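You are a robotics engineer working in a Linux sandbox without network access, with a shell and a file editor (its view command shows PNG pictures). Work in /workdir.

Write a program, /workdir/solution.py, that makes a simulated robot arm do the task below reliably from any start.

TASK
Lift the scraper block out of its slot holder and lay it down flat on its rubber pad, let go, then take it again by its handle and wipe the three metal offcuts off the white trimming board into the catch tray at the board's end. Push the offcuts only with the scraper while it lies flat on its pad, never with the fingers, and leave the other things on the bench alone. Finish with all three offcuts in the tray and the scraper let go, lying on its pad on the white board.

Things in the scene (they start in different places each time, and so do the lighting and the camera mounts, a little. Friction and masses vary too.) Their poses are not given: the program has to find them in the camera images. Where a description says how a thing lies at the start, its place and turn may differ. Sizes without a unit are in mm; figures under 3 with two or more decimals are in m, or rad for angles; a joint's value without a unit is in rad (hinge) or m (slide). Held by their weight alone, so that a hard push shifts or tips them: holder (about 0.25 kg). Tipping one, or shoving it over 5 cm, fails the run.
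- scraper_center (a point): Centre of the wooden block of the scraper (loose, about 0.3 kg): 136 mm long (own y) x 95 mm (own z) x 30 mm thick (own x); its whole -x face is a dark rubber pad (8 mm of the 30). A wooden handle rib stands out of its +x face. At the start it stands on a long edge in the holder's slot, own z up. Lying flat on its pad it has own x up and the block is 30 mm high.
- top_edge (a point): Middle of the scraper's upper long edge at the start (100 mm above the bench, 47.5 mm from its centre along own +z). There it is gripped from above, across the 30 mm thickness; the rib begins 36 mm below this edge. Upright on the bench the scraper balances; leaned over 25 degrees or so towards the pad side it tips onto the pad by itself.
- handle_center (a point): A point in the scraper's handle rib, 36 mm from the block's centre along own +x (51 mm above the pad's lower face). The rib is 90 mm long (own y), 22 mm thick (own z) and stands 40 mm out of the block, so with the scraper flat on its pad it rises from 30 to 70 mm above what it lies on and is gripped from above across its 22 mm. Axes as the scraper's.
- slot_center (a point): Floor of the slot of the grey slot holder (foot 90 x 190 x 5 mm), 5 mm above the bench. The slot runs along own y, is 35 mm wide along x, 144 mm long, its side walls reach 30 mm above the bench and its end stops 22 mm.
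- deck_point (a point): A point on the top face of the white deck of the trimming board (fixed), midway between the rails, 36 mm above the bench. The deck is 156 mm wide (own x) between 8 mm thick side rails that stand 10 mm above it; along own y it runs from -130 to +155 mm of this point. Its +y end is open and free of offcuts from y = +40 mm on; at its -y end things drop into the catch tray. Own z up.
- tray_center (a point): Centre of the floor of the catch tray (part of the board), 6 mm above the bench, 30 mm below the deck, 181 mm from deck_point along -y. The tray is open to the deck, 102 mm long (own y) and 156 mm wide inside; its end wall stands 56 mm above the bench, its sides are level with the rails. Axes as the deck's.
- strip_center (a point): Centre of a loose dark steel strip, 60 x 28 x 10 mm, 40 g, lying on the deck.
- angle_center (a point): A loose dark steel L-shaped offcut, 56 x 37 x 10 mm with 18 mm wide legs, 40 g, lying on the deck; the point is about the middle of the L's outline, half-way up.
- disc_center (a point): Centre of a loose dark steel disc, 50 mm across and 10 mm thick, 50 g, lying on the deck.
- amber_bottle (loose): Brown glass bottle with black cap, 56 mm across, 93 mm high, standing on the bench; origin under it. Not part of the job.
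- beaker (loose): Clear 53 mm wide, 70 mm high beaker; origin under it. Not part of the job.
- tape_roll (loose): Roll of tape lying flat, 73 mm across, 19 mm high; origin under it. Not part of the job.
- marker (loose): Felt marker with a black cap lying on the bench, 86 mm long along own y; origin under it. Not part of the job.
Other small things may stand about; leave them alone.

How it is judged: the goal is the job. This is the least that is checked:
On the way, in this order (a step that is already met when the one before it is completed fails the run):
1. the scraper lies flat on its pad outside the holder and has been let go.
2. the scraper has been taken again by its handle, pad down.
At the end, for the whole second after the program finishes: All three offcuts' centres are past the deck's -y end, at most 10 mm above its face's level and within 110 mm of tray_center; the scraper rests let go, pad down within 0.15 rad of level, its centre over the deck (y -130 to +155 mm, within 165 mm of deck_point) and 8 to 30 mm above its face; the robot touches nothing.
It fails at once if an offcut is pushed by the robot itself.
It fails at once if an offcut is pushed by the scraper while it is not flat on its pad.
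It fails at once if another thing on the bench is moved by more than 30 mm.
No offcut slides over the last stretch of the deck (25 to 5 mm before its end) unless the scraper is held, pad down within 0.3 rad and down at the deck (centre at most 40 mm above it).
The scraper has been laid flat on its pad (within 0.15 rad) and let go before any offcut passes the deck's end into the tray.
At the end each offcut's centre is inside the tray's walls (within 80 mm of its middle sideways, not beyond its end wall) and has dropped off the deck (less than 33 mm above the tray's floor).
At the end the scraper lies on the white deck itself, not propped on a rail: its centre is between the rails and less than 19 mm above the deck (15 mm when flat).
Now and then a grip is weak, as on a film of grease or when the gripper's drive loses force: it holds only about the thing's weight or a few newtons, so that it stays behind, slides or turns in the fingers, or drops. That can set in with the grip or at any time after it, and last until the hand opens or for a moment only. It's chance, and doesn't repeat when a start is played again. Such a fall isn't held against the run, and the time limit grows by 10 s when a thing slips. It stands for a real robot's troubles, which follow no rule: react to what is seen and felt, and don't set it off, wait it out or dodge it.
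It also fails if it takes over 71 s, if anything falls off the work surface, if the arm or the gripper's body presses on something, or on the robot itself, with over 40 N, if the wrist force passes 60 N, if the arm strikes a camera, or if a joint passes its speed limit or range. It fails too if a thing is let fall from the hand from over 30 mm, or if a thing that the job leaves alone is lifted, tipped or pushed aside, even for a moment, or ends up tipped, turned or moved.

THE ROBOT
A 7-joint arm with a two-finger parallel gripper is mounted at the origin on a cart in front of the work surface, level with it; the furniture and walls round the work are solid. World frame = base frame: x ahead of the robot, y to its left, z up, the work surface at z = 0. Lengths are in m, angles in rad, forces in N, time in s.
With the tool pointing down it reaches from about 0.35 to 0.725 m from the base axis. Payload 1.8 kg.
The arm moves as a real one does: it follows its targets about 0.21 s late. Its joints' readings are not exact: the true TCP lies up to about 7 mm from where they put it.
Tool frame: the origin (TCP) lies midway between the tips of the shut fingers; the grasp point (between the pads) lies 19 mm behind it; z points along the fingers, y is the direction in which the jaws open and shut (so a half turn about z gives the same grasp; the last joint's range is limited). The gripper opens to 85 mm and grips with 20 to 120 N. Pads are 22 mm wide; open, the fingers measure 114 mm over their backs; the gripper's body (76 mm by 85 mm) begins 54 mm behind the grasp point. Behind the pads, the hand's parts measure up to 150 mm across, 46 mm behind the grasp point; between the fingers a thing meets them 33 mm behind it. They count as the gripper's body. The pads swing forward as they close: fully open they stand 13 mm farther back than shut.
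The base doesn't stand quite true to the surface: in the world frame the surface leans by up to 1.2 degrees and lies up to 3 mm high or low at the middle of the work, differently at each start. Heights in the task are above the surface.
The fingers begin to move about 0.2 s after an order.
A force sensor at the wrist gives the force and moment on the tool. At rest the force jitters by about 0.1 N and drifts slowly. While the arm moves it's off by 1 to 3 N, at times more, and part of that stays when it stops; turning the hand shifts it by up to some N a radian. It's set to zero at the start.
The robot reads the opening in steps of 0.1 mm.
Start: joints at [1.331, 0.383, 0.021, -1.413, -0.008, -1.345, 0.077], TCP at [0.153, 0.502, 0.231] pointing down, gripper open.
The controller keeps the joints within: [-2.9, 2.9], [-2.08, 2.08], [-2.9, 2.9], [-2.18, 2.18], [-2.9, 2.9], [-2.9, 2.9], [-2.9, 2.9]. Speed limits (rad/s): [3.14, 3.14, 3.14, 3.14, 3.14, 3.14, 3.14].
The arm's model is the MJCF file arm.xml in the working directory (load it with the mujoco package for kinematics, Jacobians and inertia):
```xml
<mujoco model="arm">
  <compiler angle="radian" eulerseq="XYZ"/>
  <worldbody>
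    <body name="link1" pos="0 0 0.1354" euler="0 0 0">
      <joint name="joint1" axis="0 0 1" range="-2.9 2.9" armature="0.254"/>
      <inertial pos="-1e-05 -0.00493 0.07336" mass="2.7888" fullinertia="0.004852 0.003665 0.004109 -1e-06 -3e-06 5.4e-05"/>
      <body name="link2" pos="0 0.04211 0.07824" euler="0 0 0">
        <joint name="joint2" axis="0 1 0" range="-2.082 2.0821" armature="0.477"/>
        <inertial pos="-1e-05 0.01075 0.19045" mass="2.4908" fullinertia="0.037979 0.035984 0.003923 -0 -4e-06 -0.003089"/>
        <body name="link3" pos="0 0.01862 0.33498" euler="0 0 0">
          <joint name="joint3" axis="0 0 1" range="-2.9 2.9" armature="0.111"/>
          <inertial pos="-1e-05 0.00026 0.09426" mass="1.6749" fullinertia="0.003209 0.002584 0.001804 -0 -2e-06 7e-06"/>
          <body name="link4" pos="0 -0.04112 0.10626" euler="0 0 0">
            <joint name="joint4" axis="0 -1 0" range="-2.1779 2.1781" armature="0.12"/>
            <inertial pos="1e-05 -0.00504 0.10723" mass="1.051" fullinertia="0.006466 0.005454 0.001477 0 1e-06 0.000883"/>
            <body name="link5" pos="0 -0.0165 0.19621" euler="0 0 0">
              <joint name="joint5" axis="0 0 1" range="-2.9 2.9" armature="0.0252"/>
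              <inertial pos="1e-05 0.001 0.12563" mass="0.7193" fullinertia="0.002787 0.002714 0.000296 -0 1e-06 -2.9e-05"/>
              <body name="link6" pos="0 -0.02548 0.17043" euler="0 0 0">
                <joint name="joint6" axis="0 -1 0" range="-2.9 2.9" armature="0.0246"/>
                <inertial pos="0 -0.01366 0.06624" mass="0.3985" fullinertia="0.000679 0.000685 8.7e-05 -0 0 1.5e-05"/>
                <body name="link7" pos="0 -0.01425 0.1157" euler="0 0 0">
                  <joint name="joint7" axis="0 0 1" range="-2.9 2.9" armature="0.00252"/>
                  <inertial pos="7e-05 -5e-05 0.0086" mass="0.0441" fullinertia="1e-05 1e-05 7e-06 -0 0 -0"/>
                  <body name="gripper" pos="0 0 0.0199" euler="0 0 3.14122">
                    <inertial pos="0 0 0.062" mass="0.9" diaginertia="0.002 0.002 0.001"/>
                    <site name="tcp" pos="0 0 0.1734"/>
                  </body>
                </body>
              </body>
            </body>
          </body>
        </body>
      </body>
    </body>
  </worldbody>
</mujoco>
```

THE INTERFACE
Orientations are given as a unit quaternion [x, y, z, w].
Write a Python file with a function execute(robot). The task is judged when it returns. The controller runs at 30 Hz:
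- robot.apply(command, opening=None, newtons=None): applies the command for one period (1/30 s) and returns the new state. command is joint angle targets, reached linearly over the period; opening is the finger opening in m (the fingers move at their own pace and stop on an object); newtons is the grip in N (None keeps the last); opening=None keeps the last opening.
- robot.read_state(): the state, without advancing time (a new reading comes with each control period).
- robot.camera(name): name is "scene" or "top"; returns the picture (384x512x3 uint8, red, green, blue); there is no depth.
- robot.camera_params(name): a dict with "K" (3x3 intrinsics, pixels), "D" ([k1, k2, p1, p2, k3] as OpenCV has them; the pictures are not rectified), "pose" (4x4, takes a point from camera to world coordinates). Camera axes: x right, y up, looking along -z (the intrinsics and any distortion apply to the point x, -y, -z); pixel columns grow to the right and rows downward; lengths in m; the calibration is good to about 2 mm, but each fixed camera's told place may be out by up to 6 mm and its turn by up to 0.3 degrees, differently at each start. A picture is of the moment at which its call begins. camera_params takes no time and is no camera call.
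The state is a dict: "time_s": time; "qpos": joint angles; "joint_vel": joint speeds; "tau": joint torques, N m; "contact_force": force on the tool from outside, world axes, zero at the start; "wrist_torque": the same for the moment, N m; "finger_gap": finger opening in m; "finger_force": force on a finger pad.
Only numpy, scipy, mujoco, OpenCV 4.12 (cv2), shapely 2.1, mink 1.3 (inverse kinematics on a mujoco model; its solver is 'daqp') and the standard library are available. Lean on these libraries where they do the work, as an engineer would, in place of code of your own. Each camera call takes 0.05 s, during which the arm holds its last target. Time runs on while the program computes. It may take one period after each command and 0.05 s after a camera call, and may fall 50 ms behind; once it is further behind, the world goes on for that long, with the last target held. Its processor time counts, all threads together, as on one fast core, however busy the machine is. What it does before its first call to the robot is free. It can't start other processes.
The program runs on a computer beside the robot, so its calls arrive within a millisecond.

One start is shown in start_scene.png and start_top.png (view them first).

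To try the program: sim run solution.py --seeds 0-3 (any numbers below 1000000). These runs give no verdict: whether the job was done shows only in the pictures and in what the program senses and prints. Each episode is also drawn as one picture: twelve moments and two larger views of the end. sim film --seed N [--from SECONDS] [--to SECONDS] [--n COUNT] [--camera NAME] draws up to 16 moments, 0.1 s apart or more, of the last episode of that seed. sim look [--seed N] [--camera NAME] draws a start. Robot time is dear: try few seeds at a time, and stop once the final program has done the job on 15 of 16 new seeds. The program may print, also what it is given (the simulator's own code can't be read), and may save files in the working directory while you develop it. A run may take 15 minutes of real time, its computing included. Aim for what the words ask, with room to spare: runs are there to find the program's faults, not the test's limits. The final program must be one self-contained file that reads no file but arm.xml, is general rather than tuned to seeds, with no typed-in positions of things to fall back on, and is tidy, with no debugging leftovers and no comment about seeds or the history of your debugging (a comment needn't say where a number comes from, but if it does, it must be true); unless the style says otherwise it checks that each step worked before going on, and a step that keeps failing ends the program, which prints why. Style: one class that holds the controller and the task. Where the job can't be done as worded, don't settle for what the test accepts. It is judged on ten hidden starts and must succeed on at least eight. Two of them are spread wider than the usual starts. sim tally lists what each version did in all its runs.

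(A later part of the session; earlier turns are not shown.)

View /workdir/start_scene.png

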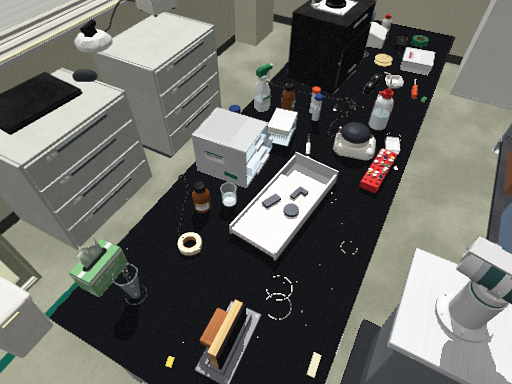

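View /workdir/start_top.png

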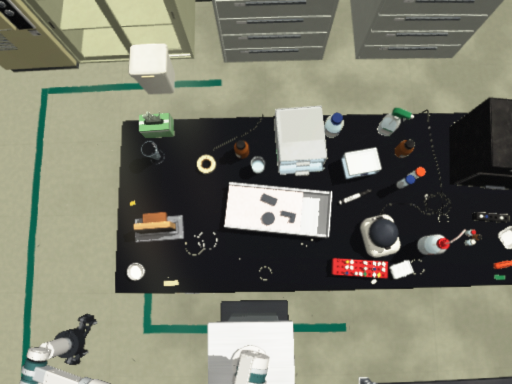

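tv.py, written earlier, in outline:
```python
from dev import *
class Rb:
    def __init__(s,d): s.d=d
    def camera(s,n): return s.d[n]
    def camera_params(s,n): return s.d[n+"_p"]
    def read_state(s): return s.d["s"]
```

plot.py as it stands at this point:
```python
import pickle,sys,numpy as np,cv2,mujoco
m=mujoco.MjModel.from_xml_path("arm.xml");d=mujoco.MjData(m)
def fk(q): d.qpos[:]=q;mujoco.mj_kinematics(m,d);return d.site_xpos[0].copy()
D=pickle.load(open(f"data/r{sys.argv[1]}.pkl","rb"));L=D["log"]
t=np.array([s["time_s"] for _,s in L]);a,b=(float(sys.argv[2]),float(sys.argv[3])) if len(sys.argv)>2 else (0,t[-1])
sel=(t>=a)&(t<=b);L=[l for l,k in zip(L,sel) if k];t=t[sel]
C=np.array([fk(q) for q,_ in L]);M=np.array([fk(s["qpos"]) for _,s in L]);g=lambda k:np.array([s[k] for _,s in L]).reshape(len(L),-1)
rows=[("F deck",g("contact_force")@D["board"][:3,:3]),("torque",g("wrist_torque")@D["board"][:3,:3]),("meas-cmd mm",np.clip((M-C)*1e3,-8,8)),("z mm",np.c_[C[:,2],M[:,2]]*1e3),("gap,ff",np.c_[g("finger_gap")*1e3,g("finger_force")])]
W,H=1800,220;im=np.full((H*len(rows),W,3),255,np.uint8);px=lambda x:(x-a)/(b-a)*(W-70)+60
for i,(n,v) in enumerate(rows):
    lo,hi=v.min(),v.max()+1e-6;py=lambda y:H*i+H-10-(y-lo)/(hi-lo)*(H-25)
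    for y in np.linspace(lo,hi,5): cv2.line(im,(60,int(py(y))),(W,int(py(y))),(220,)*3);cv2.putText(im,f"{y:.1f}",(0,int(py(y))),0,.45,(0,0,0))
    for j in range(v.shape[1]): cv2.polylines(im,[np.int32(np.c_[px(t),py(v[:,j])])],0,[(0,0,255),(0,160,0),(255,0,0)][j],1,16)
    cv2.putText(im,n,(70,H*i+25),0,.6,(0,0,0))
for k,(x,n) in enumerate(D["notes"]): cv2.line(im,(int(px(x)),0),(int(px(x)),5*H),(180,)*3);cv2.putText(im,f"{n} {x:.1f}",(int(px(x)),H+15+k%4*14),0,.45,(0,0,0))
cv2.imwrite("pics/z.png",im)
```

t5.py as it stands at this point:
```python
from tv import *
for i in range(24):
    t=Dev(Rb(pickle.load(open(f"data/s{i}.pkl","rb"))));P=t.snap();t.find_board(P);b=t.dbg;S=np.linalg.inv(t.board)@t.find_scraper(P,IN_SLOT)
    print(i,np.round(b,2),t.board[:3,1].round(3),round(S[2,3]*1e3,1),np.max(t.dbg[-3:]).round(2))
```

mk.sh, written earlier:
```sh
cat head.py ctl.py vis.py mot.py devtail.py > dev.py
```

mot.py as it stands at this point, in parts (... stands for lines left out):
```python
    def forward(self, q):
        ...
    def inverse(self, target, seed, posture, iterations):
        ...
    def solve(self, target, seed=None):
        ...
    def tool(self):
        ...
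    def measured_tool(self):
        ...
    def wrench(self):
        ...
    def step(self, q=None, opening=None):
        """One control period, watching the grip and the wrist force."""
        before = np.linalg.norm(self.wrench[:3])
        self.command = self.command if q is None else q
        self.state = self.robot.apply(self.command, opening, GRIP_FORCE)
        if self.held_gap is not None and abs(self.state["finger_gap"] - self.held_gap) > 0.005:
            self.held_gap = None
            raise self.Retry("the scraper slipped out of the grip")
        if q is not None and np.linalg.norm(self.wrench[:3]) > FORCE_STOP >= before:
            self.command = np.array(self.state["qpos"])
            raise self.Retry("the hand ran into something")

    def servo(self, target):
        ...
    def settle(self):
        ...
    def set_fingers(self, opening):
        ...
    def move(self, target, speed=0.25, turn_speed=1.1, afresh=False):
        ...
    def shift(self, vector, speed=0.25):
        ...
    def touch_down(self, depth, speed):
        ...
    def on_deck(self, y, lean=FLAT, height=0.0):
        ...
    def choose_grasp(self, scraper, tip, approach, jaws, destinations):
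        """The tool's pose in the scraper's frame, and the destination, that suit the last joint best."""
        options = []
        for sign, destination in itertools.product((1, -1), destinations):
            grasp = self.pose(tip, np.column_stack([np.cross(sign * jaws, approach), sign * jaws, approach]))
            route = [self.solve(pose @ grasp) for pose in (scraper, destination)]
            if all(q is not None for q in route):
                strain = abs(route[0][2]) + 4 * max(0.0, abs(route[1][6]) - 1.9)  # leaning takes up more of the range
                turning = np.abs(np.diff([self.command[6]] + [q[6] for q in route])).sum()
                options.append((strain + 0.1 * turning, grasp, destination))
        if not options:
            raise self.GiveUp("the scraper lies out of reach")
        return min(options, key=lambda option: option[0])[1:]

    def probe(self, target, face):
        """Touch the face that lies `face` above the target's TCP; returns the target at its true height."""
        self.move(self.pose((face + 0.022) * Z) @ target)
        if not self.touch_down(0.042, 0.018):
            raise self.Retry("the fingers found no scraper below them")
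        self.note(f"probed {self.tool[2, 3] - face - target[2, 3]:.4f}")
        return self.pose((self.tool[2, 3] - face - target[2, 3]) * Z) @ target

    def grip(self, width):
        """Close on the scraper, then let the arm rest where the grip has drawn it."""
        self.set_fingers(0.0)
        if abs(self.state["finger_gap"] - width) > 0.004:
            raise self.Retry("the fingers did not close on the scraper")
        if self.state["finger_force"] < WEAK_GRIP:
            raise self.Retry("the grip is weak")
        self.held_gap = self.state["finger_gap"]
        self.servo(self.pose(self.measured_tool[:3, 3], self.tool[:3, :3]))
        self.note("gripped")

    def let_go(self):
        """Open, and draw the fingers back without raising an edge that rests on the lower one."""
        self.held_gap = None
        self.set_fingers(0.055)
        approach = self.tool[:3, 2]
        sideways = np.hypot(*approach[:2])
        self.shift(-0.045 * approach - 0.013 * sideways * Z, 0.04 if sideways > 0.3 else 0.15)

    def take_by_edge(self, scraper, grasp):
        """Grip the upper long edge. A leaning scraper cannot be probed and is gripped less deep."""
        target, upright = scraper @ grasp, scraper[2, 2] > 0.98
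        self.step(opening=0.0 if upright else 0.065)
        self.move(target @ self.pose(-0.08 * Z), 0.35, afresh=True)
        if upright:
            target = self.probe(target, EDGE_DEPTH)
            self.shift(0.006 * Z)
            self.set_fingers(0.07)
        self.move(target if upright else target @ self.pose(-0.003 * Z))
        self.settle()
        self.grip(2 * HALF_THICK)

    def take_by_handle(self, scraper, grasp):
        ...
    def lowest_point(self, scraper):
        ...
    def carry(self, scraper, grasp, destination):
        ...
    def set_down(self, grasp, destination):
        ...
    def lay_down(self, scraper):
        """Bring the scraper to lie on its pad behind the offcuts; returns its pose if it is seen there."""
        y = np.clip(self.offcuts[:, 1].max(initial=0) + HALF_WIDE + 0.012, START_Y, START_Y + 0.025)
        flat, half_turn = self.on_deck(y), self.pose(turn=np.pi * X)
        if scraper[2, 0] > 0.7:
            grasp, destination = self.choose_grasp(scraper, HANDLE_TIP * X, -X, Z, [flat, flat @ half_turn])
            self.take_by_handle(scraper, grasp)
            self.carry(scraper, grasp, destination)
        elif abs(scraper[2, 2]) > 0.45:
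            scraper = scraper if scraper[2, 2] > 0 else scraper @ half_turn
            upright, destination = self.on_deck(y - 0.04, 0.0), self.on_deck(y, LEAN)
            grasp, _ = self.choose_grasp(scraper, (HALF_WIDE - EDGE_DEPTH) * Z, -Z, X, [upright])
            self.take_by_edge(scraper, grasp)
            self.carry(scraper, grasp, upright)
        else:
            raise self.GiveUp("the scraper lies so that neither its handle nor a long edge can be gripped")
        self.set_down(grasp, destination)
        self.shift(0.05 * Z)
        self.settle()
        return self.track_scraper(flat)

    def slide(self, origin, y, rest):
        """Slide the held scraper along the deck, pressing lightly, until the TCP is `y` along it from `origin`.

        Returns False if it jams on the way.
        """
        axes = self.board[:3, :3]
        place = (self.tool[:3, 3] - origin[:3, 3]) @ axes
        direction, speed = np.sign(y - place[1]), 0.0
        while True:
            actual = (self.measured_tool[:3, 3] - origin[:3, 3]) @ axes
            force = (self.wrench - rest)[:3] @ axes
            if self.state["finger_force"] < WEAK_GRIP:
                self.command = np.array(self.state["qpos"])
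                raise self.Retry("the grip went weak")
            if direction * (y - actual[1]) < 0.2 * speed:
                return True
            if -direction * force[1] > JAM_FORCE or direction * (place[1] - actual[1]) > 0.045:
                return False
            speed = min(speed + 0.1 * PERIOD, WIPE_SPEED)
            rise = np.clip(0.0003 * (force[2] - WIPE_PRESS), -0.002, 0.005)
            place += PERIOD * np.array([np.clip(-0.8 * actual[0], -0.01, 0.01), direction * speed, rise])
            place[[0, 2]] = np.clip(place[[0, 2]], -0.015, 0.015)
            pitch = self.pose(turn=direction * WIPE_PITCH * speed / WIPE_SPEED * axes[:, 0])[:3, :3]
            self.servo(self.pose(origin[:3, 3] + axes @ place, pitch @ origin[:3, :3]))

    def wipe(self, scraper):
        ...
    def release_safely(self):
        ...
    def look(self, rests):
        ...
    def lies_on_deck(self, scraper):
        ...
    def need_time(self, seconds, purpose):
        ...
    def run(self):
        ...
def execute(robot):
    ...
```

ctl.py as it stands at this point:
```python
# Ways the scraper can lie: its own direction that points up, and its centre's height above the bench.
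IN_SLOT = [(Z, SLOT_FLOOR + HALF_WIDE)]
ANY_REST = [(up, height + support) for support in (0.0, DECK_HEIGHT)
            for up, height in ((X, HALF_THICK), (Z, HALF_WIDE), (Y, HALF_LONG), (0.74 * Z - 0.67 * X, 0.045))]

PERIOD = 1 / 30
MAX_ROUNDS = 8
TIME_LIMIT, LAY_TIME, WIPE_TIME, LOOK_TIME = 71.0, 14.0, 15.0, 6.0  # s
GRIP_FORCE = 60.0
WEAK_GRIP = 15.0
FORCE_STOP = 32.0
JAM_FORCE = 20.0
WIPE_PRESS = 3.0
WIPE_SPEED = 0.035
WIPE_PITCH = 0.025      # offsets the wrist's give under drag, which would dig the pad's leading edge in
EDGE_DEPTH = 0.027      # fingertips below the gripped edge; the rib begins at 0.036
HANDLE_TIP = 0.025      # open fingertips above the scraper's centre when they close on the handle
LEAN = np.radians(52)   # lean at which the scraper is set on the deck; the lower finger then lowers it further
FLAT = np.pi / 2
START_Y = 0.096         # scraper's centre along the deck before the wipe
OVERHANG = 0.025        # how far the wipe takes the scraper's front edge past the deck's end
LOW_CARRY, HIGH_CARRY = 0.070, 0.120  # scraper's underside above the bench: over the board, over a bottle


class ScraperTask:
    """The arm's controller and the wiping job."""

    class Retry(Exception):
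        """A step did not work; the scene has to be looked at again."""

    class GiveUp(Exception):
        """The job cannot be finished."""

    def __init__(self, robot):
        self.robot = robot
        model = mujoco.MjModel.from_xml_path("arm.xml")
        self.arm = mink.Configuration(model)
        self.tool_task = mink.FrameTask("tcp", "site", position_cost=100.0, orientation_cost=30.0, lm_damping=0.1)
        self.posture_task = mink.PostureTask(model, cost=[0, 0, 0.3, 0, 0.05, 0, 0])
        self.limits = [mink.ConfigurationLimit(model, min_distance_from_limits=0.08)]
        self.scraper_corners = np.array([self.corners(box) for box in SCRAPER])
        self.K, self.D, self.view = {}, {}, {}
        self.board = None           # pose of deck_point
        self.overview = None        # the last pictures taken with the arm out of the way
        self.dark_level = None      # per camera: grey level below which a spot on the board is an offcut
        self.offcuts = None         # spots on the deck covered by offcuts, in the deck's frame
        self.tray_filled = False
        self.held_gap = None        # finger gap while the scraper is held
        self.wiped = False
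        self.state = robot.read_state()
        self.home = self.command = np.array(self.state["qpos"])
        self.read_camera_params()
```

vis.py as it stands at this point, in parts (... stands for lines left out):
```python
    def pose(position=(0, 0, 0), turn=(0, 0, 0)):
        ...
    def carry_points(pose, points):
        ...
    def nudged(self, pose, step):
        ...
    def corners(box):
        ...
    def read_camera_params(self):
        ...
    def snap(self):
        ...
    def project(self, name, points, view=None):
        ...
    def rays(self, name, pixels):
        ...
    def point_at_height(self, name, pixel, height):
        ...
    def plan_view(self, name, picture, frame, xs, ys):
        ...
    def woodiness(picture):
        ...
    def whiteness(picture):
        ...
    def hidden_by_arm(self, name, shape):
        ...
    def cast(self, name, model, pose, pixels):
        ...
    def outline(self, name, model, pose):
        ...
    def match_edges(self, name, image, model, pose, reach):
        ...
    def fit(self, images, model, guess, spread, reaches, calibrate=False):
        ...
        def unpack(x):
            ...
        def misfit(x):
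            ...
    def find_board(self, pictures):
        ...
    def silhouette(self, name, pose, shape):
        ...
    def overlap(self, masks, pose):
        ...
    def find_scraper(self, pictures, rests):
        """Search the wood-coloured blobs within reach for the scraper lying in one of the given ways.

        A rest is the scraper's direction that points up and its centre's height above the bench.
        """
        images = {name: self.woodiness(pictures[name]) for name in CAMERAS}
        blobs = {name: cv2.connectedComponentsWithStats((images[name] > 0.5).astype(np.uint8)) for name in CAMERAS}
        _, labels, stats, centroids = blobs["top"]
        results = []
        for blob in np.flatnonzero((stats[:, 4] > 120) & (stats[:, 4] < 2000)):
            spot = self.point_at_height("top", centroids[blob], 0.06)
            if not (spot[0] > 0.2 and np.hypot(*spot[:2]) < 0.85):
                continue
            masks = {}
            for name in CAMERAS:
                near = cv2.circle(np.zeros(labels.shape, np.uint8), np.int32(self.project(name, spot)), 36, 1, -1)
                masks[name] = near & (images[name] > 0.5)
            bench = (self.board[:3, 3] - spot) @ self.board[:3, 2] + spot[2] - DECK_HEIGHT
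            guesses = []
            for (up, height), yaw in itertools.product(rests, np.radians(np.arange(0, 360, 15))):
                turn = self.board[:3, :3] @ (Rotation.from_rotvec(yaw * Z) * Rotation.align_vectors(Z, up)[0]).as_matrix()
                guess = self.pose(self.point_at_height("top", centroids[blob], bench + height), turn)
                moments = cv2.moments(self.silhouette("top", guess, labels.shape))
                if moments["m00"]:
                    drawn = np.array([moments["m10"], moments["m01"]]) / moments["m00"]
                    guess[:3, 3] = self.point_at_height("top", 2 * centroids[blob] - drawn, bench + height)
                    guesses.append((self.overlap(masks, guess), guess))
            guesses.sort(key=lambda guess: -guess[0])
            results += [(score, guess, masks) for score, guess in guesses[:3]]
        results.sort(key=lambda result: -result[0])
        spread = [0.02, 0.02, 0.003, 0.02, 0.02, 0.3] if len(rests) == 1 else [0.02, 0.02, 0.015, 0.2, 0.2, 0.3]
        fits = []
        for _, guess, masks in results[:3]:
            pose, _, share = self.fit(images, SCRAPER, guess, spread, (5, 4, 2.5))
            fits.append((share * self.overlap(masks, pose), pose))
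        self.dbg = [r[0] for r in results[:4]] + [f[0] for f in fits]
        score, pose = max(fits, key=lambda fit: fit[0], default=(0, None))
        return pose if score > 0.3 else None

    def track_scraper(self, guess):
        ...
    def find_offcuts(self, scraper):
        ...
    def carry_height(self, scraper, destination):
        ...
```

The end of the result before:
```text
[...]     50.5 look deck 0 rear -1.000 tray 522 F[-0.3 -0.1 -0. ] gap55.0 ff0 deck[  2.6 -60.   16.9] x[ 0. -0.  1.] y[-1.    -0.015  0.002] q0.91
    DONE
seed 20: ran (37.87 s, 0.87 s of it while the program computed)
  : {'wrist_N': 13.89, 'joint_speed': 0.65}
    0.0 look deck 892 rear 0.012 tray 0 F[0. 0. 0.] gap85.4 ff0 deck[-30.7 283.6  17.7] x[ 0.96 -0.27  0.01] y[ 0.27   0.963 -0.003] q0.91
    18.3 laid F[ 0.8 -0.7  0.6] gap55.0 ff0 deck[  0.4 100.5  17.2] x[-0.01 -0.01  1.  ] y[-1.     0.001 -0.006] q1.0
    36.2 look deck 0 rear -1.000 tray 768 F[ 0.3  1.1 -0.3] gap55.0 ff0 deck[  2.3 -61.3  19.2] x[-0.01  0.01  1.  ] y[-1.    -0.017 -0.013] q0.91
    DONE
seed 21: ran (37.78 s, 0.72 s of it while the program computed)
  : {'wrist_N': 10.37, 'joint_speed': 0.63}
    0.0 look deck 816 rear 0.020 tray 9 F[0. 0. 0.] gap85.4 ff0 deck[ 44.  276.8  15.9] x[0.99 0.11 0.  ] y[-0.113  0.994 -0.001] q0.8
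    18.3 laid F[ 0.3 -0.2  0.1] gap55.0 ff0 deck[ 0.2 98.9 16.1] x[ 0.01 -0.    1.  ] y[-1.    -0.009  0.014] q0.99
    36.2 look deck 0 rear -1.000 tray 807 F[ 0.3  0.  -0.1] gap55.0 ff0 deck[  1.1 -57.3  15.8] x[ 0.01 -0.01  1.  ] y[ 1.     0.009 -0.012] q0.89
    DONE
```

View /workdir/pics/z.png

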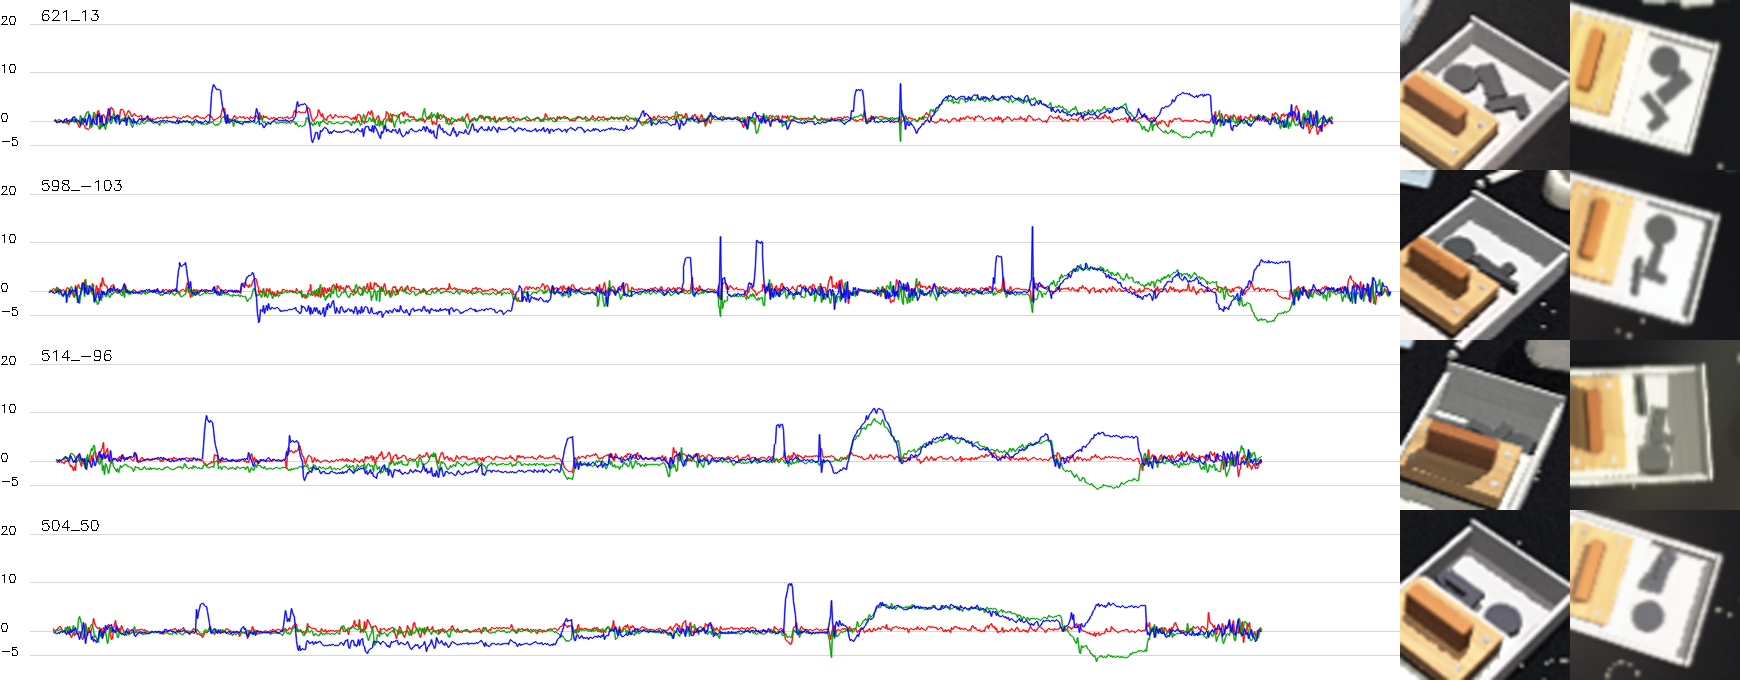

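```bash
cd /workdir; cat > t6.py <<'E'
from tv import *
def load(k,i):
    D=pickle.load(open(f"data/r{k}.pkl","rb"));P=D["pics"]
    rb=Rb({n+"_p":D["params"][n] for n in CAMERAS});rb.d["s"]=D["log"][0][1];t=Dev(rb);t.board=D["board"];t.view=D["view"]
    rb.d["scene"],rb.d["top"]=P[2*i][2],P[2*i+1][2];return t
CASES=[("545_-93",1),("545_-93",2),("557_-67",1),("554_-155",1),("502_52",1)]
if __name__=="__main__":
  L=[]
  for k,i in CASES:
    t=load(k,i);ims=t.snap();t0=time.process_time();S=t.find_scraper(ims,ANY_REST);print(k,np.round(t.dbg,2),None if S is None else (S[:3,3].round(3),S[2,:3].round(2)),round(time.process_time()-t0,2))
    c=np.array([.52,.2,.03]) if S is None else S[:3,3];it=[] if S is None else [(SCRAPER,S)];col=[]
    for n in CAMERAS:
        col+=[draw(t,n,np.uint8(255*(ims[n]/255)**.7),it,c,45,4),draw(t,n,cv2.cvtColor(np.uint8(t.woodiness(ims[n])*255),cv2.COLOR_GRAY2RGB),it,c,45,4)]
    L.append(np.vstack(col))
  cv2.imwrite("pics/p.png",np.hstack(L)[:,:,::-1])
E
python t6.py; python - <<'E'
import pickle,numpy as np
for k in("545_-93","598_-103"):
    L=pickle.load(open(f"/workdir/data/r{k}.pkl","rb"))["log"]
    f=np.array([s["finger_force"] for _,s in L]);g=np.array([s["finger_gap"] for _,s in L])
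    for i in np.flatnonzero((f[:-1]>15)&(f[1:]<15)&(g[:-1]<.024)): print(k,round(L[i][1]["time_s"],1),f[i-3:i+30].round(),(g[i-3:i+30:3]*1e3).round(1))
E
python plot.py 545_-93 42 80
```

View /workdir/pics/p.png

View /workdir/pics/z.png

```text
545_-93 [0.28 0.28 0.27 0.27 0.52 0.49 0.52] (array([0.467, 0.144, 0.079]), array([-0.77, -0.01,  0.64])) 0.24
545_-93 [0.44 0.42 0.33 0.27 0.33 0.31 0.42] (array([0.451, 0.177, 0.045]), array([-0.71,  0.25,  0.66])) 0.26
557_-67 [] None 0.01
554_-155 [0.26 0.26 0.25 0.19 0.1  0.15 0.43] (array([0.606, 0.222, 0.05 ]), array([-0.61,  0.  ,  0.79])) 0.27
502_52 [0.55 0.49 0.36 0.72 0.73 0.21] (array([0.549, 0.27 , 0.04 ]), array([-0.66,  0.01,  0.76])) 0.19
545_-93 50.2 [16. 16. 15. 15. 15. 15. 15. 15. 14. 14. 14. 62. 62. 62. 62. 62. 62. 62.
 62. 63. 63. 63. 63. 63. 63. 63. 63. 63. 63.  0.  0.  0.  0.] [21.8 21.8 21.8 21.8 21.2 21.2 21.2 21.2 21.2 21.2 29.5]
545_-93 51.1 [63. 63. 63. 63.  0.  0.  0.  0.  0.  0.  0.  0.  0.  0.  0.  0.  0.  0.
  0.  0.  0.  0.  0.  0.  0.  0.  0.  0.  0.  0.  0.  0.  0.] [21.2 21.2 34.4 49.4 55.  55.  55.  55.  55.  55.  55. ]
545_-93 61.5 [62. 62. 62. 44. 14.  7.  6.  6.  6.  6.  6.  6.  6.  6.  6.  6.  6.  5.
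  5.  5.  5.  4.  4.  5.  6.  6.  6.  6.  6.  6.  7.  7.  7.] [21.2 21.4 21.9 21.9 21.9 21.9 21.9 21.9 21.9 21.9 21.9]
545_-93 78.3 [62. 62. 62. 62.  2.  1.  1.  1.  0.  0.  0.  0.  0.  0.  0.  0.  0.  0.
  0.  0.  0.  0.  0.  0.  0.  0.  0.  0.  0.  0.] [21.2 21.2 34.4 49.3 55.  55.  55.  55.  55.  55. ]
598_-103 26.0 [60. 60. 26. 15. 14. 13. 13. 13. 13. 13. 13. 13. 13. 13. 13. 13. 13. 13.
 13. 13. 13. 13. 13. 13. 13. 13. 13. 13. 13. 13. 13. 13. 15.] [21.2 21.8 21.8 21.8 21.8 21.8 21.8 21.8 21.8 21.8 21.8]
598_-103 26.9 [13. 13. 13. 15. 12. 15. 14. 13. 13. 13. 12. 13.  4.  2.  0.  0.  0.  0.
  0.  0.  0.  0.  0.  0.  0.  0.  0.  0.  0.  0.  0.  0.  0.] [21.8 21.8 22.  22.  25.7 40.4 54.3 55.  55.  55.  55. ]
598_-103 27.0 [13. 15. 12. 15. 14. 13. 13. 13. 12. 13.  4.  2.  0.  0.  0.  0.  0.  0.
  0.  0.  0.  0.  0.  0.  0.  0.  0.  0.  0.  0.  0.  0.  0.] [21.8 22.  22.  22.  35.4 50.2 55.  55.  55.  55.  55. ]
598_-103 46.8 [64. 64. 64. 64.  2.  1.  1.  1.  1.  0.  0.  0.  0.  0.  0.  0.  0.  0.
  0.  0.  0.  0.  0.  0.  0.  0.  0.  0.  0.  0.  0.  0.  0.] [21.2 21.2 34.4 49.4 55.  55.  55.  55.  55.  55.  55. ]
```

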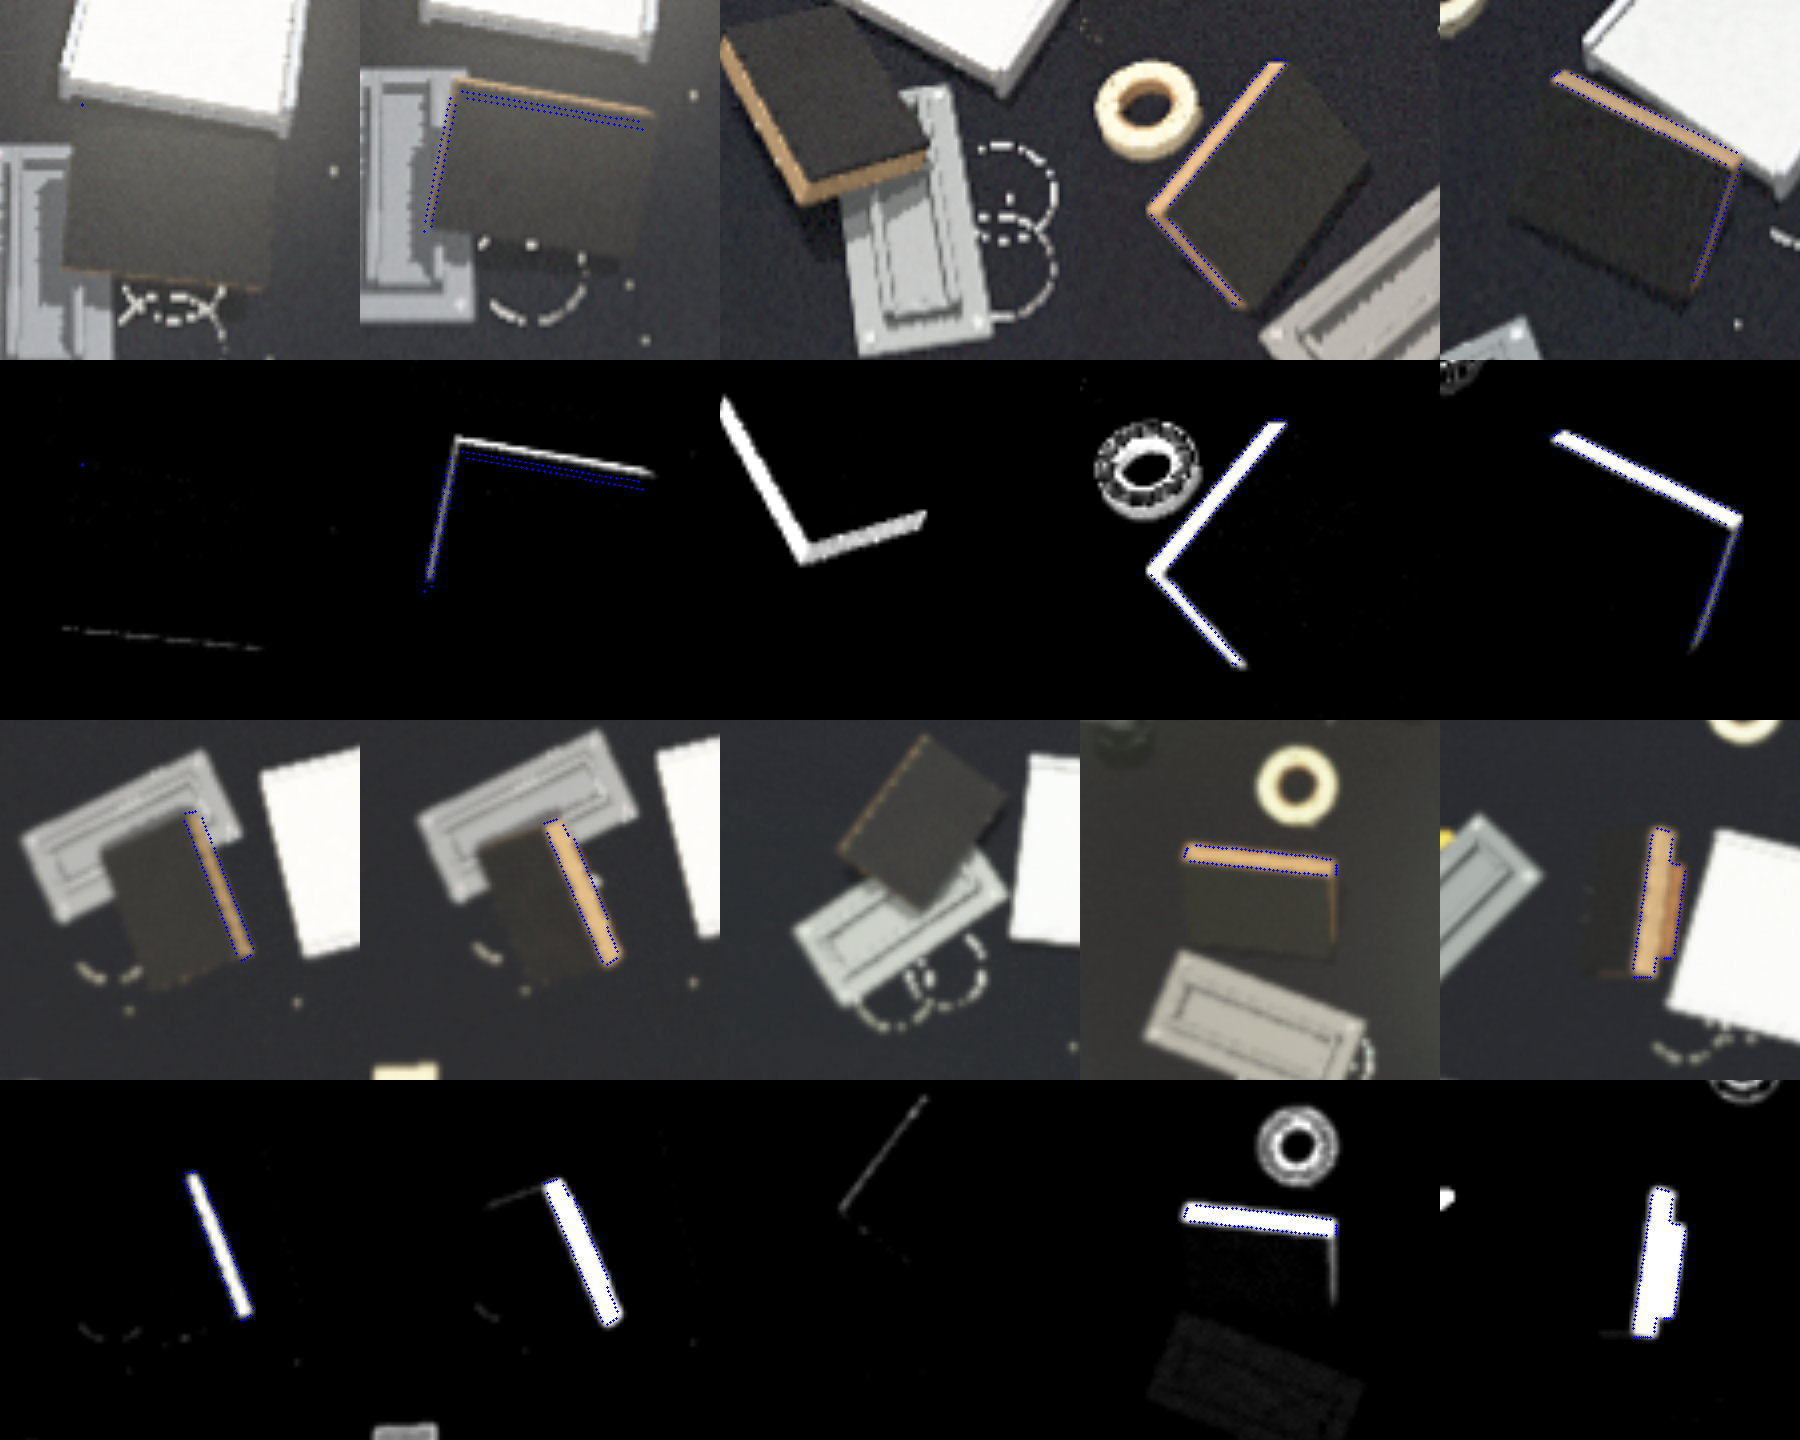

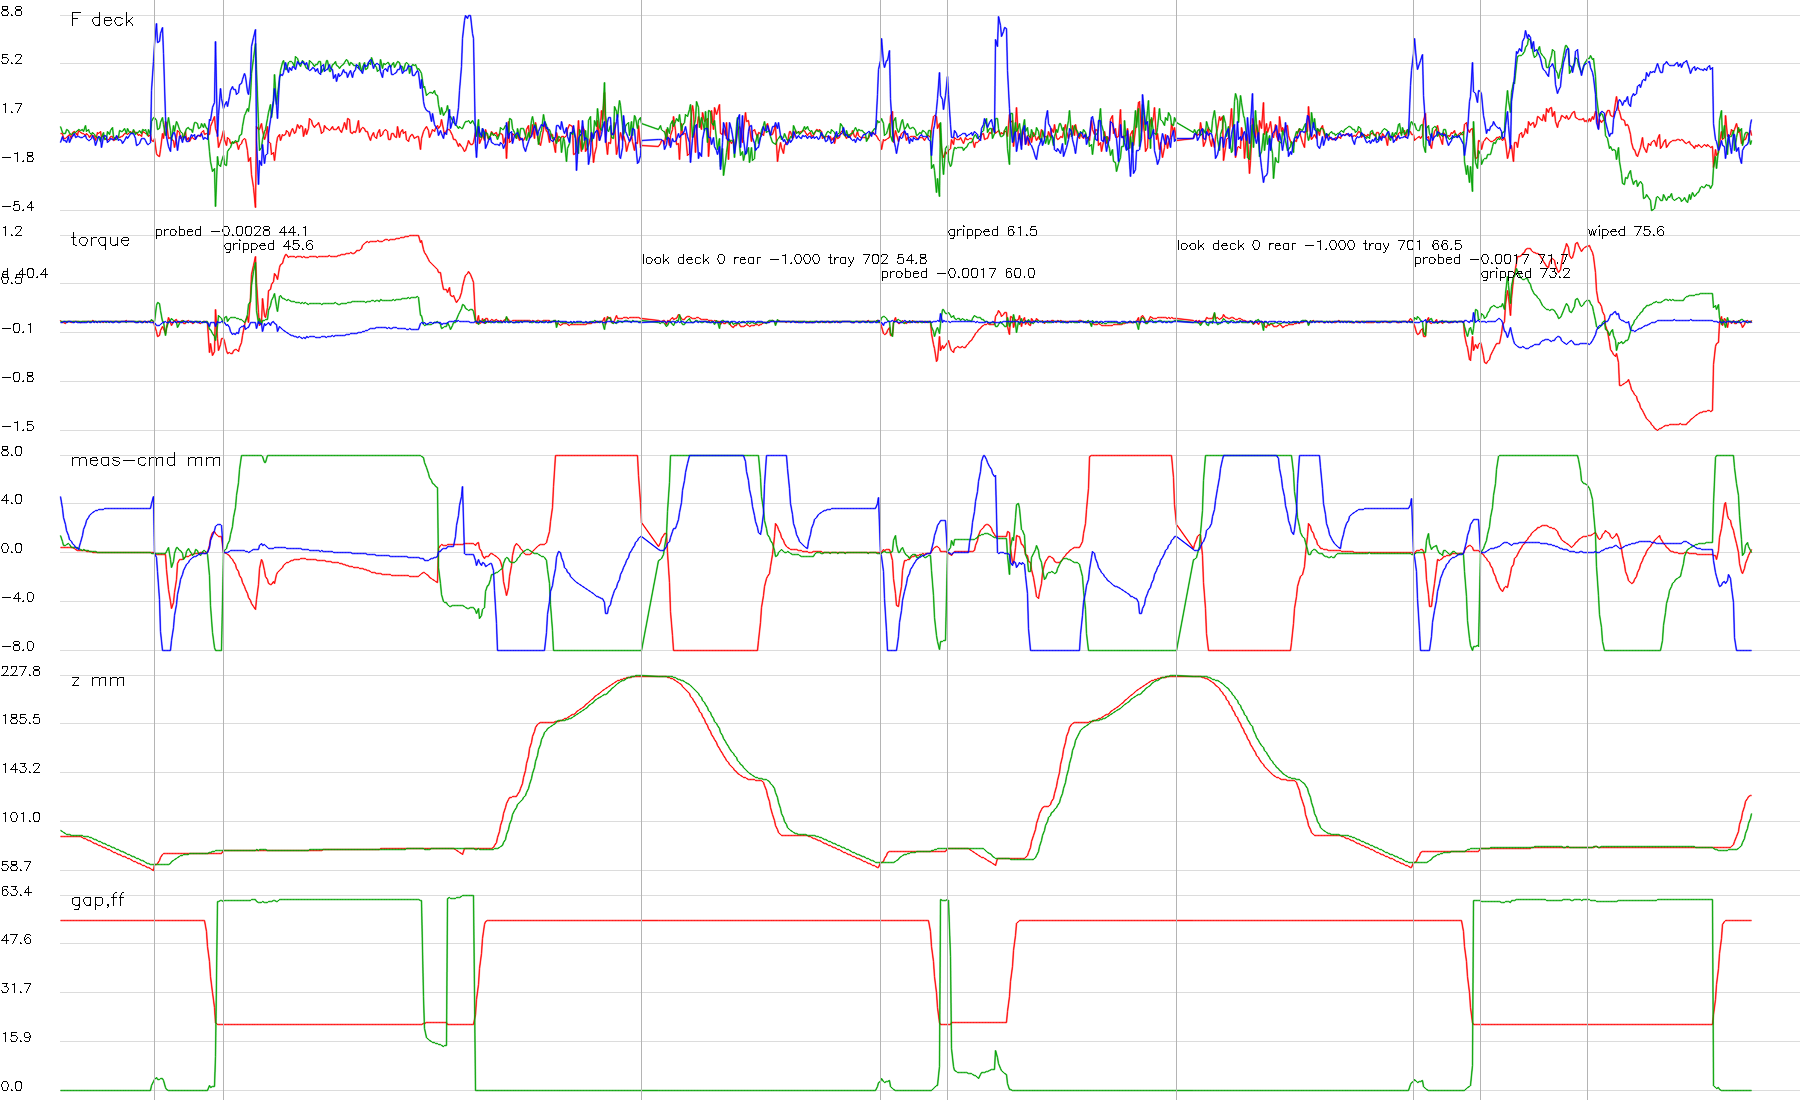

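```bash
cd /workdir; python - <<'E'
s=open("mot.py").read()
a=s.index("    def grip(");b=s.index("    def let_go")
s=s[:a]+'''    def relax(self):
        """Let the arm rest where the contact has drawn it."""
        self.servo(self.pose(self.measured_tool[:3, 3], self.tool[:3, :3]))

    def grip(self, width):
        """Close on the scraper, which rests on something; a weak grip is opened and made again."""
        for _ in range(3):
            self.set_fingers(0.0)
            if abs(self.state["finger_gap"] - width) > 0.004:
                raise self.Retry("the fingers did not close on the scraper")
            if self.state["finger_force"] > WEAK_GRIP:
                self.held_gap = self.state["finger_gap"]
                self.note("gripped")
                return self.relax()
            print("The grip is weak: gripping again.")
            self.set_fingers(width + 0.025)
        raise self.Retry("the grip stays weak")

    def regrip_handle(self, origin):
        """Stop the slide, open, and close on the rib again."""
        print("The grip went weak: gripping again.")
        self.held_gap = None
        self.servo(self.pose(self.measured_tool[:3, 3], origin[:3, :3]))
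        self.set_fingers(RIB_THICK + 0.025)
        self.grip(RIB_THICK)

'''+s[b:]
s=s.replace('''        place = (self.tool[:3, 3] - origin[:3, 3]) @ axes
        direction, speed = np.sign(y - place[1]), 0.0
        while True:
''','''        place = (self.tool[:3, 3] - origin[:3, 3]) @ axes
        direction, speed, regrips = np.sign(y - place[1]), 0.0, 0
        while True:
            if self.state["finger_force"] < WEAK_GRIP:
                if regrips == 3:
                    raise self.Retry("the grip keeps going weak")
                self.regrip_handle(origin)
                place, speed, regrips = (self.tool[:3, 3] - origin[:3, 3]) @ axes, 0.0, regrips + 1
''').replace('''            if self.state["finger_force"] < WEAK_GRIP:
                self.command = np.array(self.state["qpos"])
                raise self.Retry("the grip went weak")
''','')
s=s.replace('''        self.state = self.robot.apply(self.command, opening, GRIP_FORCE)
''','''        slipping = self.held_gap is not None and self.state["finger_force"] < WEAK_GRIP
        self.state = self.robot.apply(self.command, opening, FULL_GRIP if slipping else GRIP_FORCE)
''')
s=s.replace('''        if not options:
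            raise self.GiveUp("the scraper lies out of reach")
        return min(options, key=lambda option: option[0])[1:]
''','''        if not options:
            raise self.GiveUp("the scraper lies out of reach")
        return min(options, key=lambda option: option[0])[1:]

    def within_reach(self, scraper):
        """A leaning scraper's pose, turned towards upright about its top edge as far as the arm's reach needs.

        The closing fingers turn the scraper the rest of the way.
        """
        lean = Rotation.align_vectors(Z, scraper[:3, 2])[0].as_rotvec()
        edge = self.pose((HALF_WIDE - 0.01) * Z)
        for share in (0.0, 0.25, 0.5, 0.75):
            pose = self.nudged(scraper @ edge, np.r_[0, 0, 0, share * lean]) @ np.linalg.inv(edge)
            above = pose @ self.pose((HALF_WIDE + 0.06) * Z, np.pi * X)
            if any(self.solve(above @ self.pose(turn=yaw * Z)) is not None for yaw in (np.pi / 2, -np.pi / 2)):
                break
        return pose
''').replace("scraper = scraper if scraper[2, 2] > 0 else scraper @ half_turn","scraper = self.within_reach(scraper if scraper[2, 2] > 0 else scraper @ half_turn)")
s=s.replace('''        target, upright = scraper @ grasp, scraper[2, 2] > 0.98
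        self.step(opening=0.0 if upright else 0.065)''','''        target = scraper @ grasp
        self.step(opening=0.0 if upright else 0.075)''').replace("def take_by_edge(self, scraper, grasp)","def take_by_edge(self, scraper, grasp, upright)")
s=s.replace('''            scraper = self.within_reach(''','''            standing = abs(scraper[2, 2]) > 0.98
            scraper = self.within_reach(''').replace("self.take_by_edge(scraper, grasp)","self.take_by_edge(scraper, grasp, standing)")
open("mot.py","w").write(s)
s=open("ctl.py").read()
s=s.replace("GRIP_FORCE = 60.0\nWEAK_GRIP = 15.0","GRIP_FORCE, FULL_GRIP, WEAK_GRIP = 60.0, 120.0, 25.0")
open("ctl.py","w").write(s)
s=open("vis.py").read()
s=s.replace("guesses[:3]]","guesses[:tries]]").replace("results[:3]:","results[:tries]:").replace("        results = []\n","        results, tries = [], 3 if len(rests) == 1 else 10\n")
s=s.replace("(stats[:, 4] > 120)","(stats[:, 4] > 60)").replace("self.fit(images, SCRAPER, guess, spread, (5, 4, 2.5))","self.fit(images, SCRAPER, guess, spread, (7, 5, 4, 2.5))")
open("vis.py","w").write(s)
E
sh mk.sh; python t6.py; python t5.py | awk '{print $(NF-1),$NF}' | tr '\n' ';'; python - <<'E'
import pickle,numpy as np,glob
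for k in glob.glob("/workdir/data/r*.pkl"):
    L=pickle.load(open(k,"rb"))["log"]
    f=np.array([s["finger_force"] for _,s in L]);g=np.array([s["finger_gap"] for _,s in L])
    m=(f>2)&(f<45)&(g>.028)&(g<.031)
    if m.sum()>4: print(k,m.sum(),f[m].round())
E
```

View /workdir/pics/p.png

```text
545_-93 [0.28 0.28 0.27 0.27 0.52 0.5  0.52 0.5  0.04 0.03 0.02 0.04 0.04 0.04] (array([0.467, 0.144, 0.079]), array([-0.77, -0.01,  0.64])) 0.7
545_-93 [0.44 0.42 0.33 0.32 0.53 0.31 0.4  0.42 0.04 0.02 0.04 0.04 0.03 0.02] (array([0.444, 0.174, 0.046]), array([-0.74,  0.03,  0.67])) 0.68
557_-67 [0.33 0.33 0.33 0.32 0.04 0.06 0.04 0.04 0.04 0.05 0.03 0.06 0.05 0.04] None 0.4
554_-155 [0.32 0.32 0.31 0.31 0.04 0.04 0.03 0.04 0.04 0.04 0.03 0.05 0.05 0.04] None 0.76
502_52 [0.55 0.49 0.36 0.34 0.72 0.73 0.7  0.28 0.33 0.7  0.04 0.72 0.04 0.03] (array([0.549, 0.27 , 0.04 ]), array([-0.65,  0.01,  0.76])) 0.51
17.9 0.81;19.4 0.92;18.4 0.74;18.2 0.84;19.0 0.77;16.6 0.84;17.7 0.79;17.8 0.84;17.3 0.85;18.3 0.77;19.8 0.84;15.6 0.75;16.2 0.62;18.4 0.9;15.3 0.81;19.3 0.75;15.5 0.82;19.4 0.82;14.8 0.9;18.2 0.88;17.6 0.91;16.4 0.77;16.7 0.79;15.9 0.79;
```

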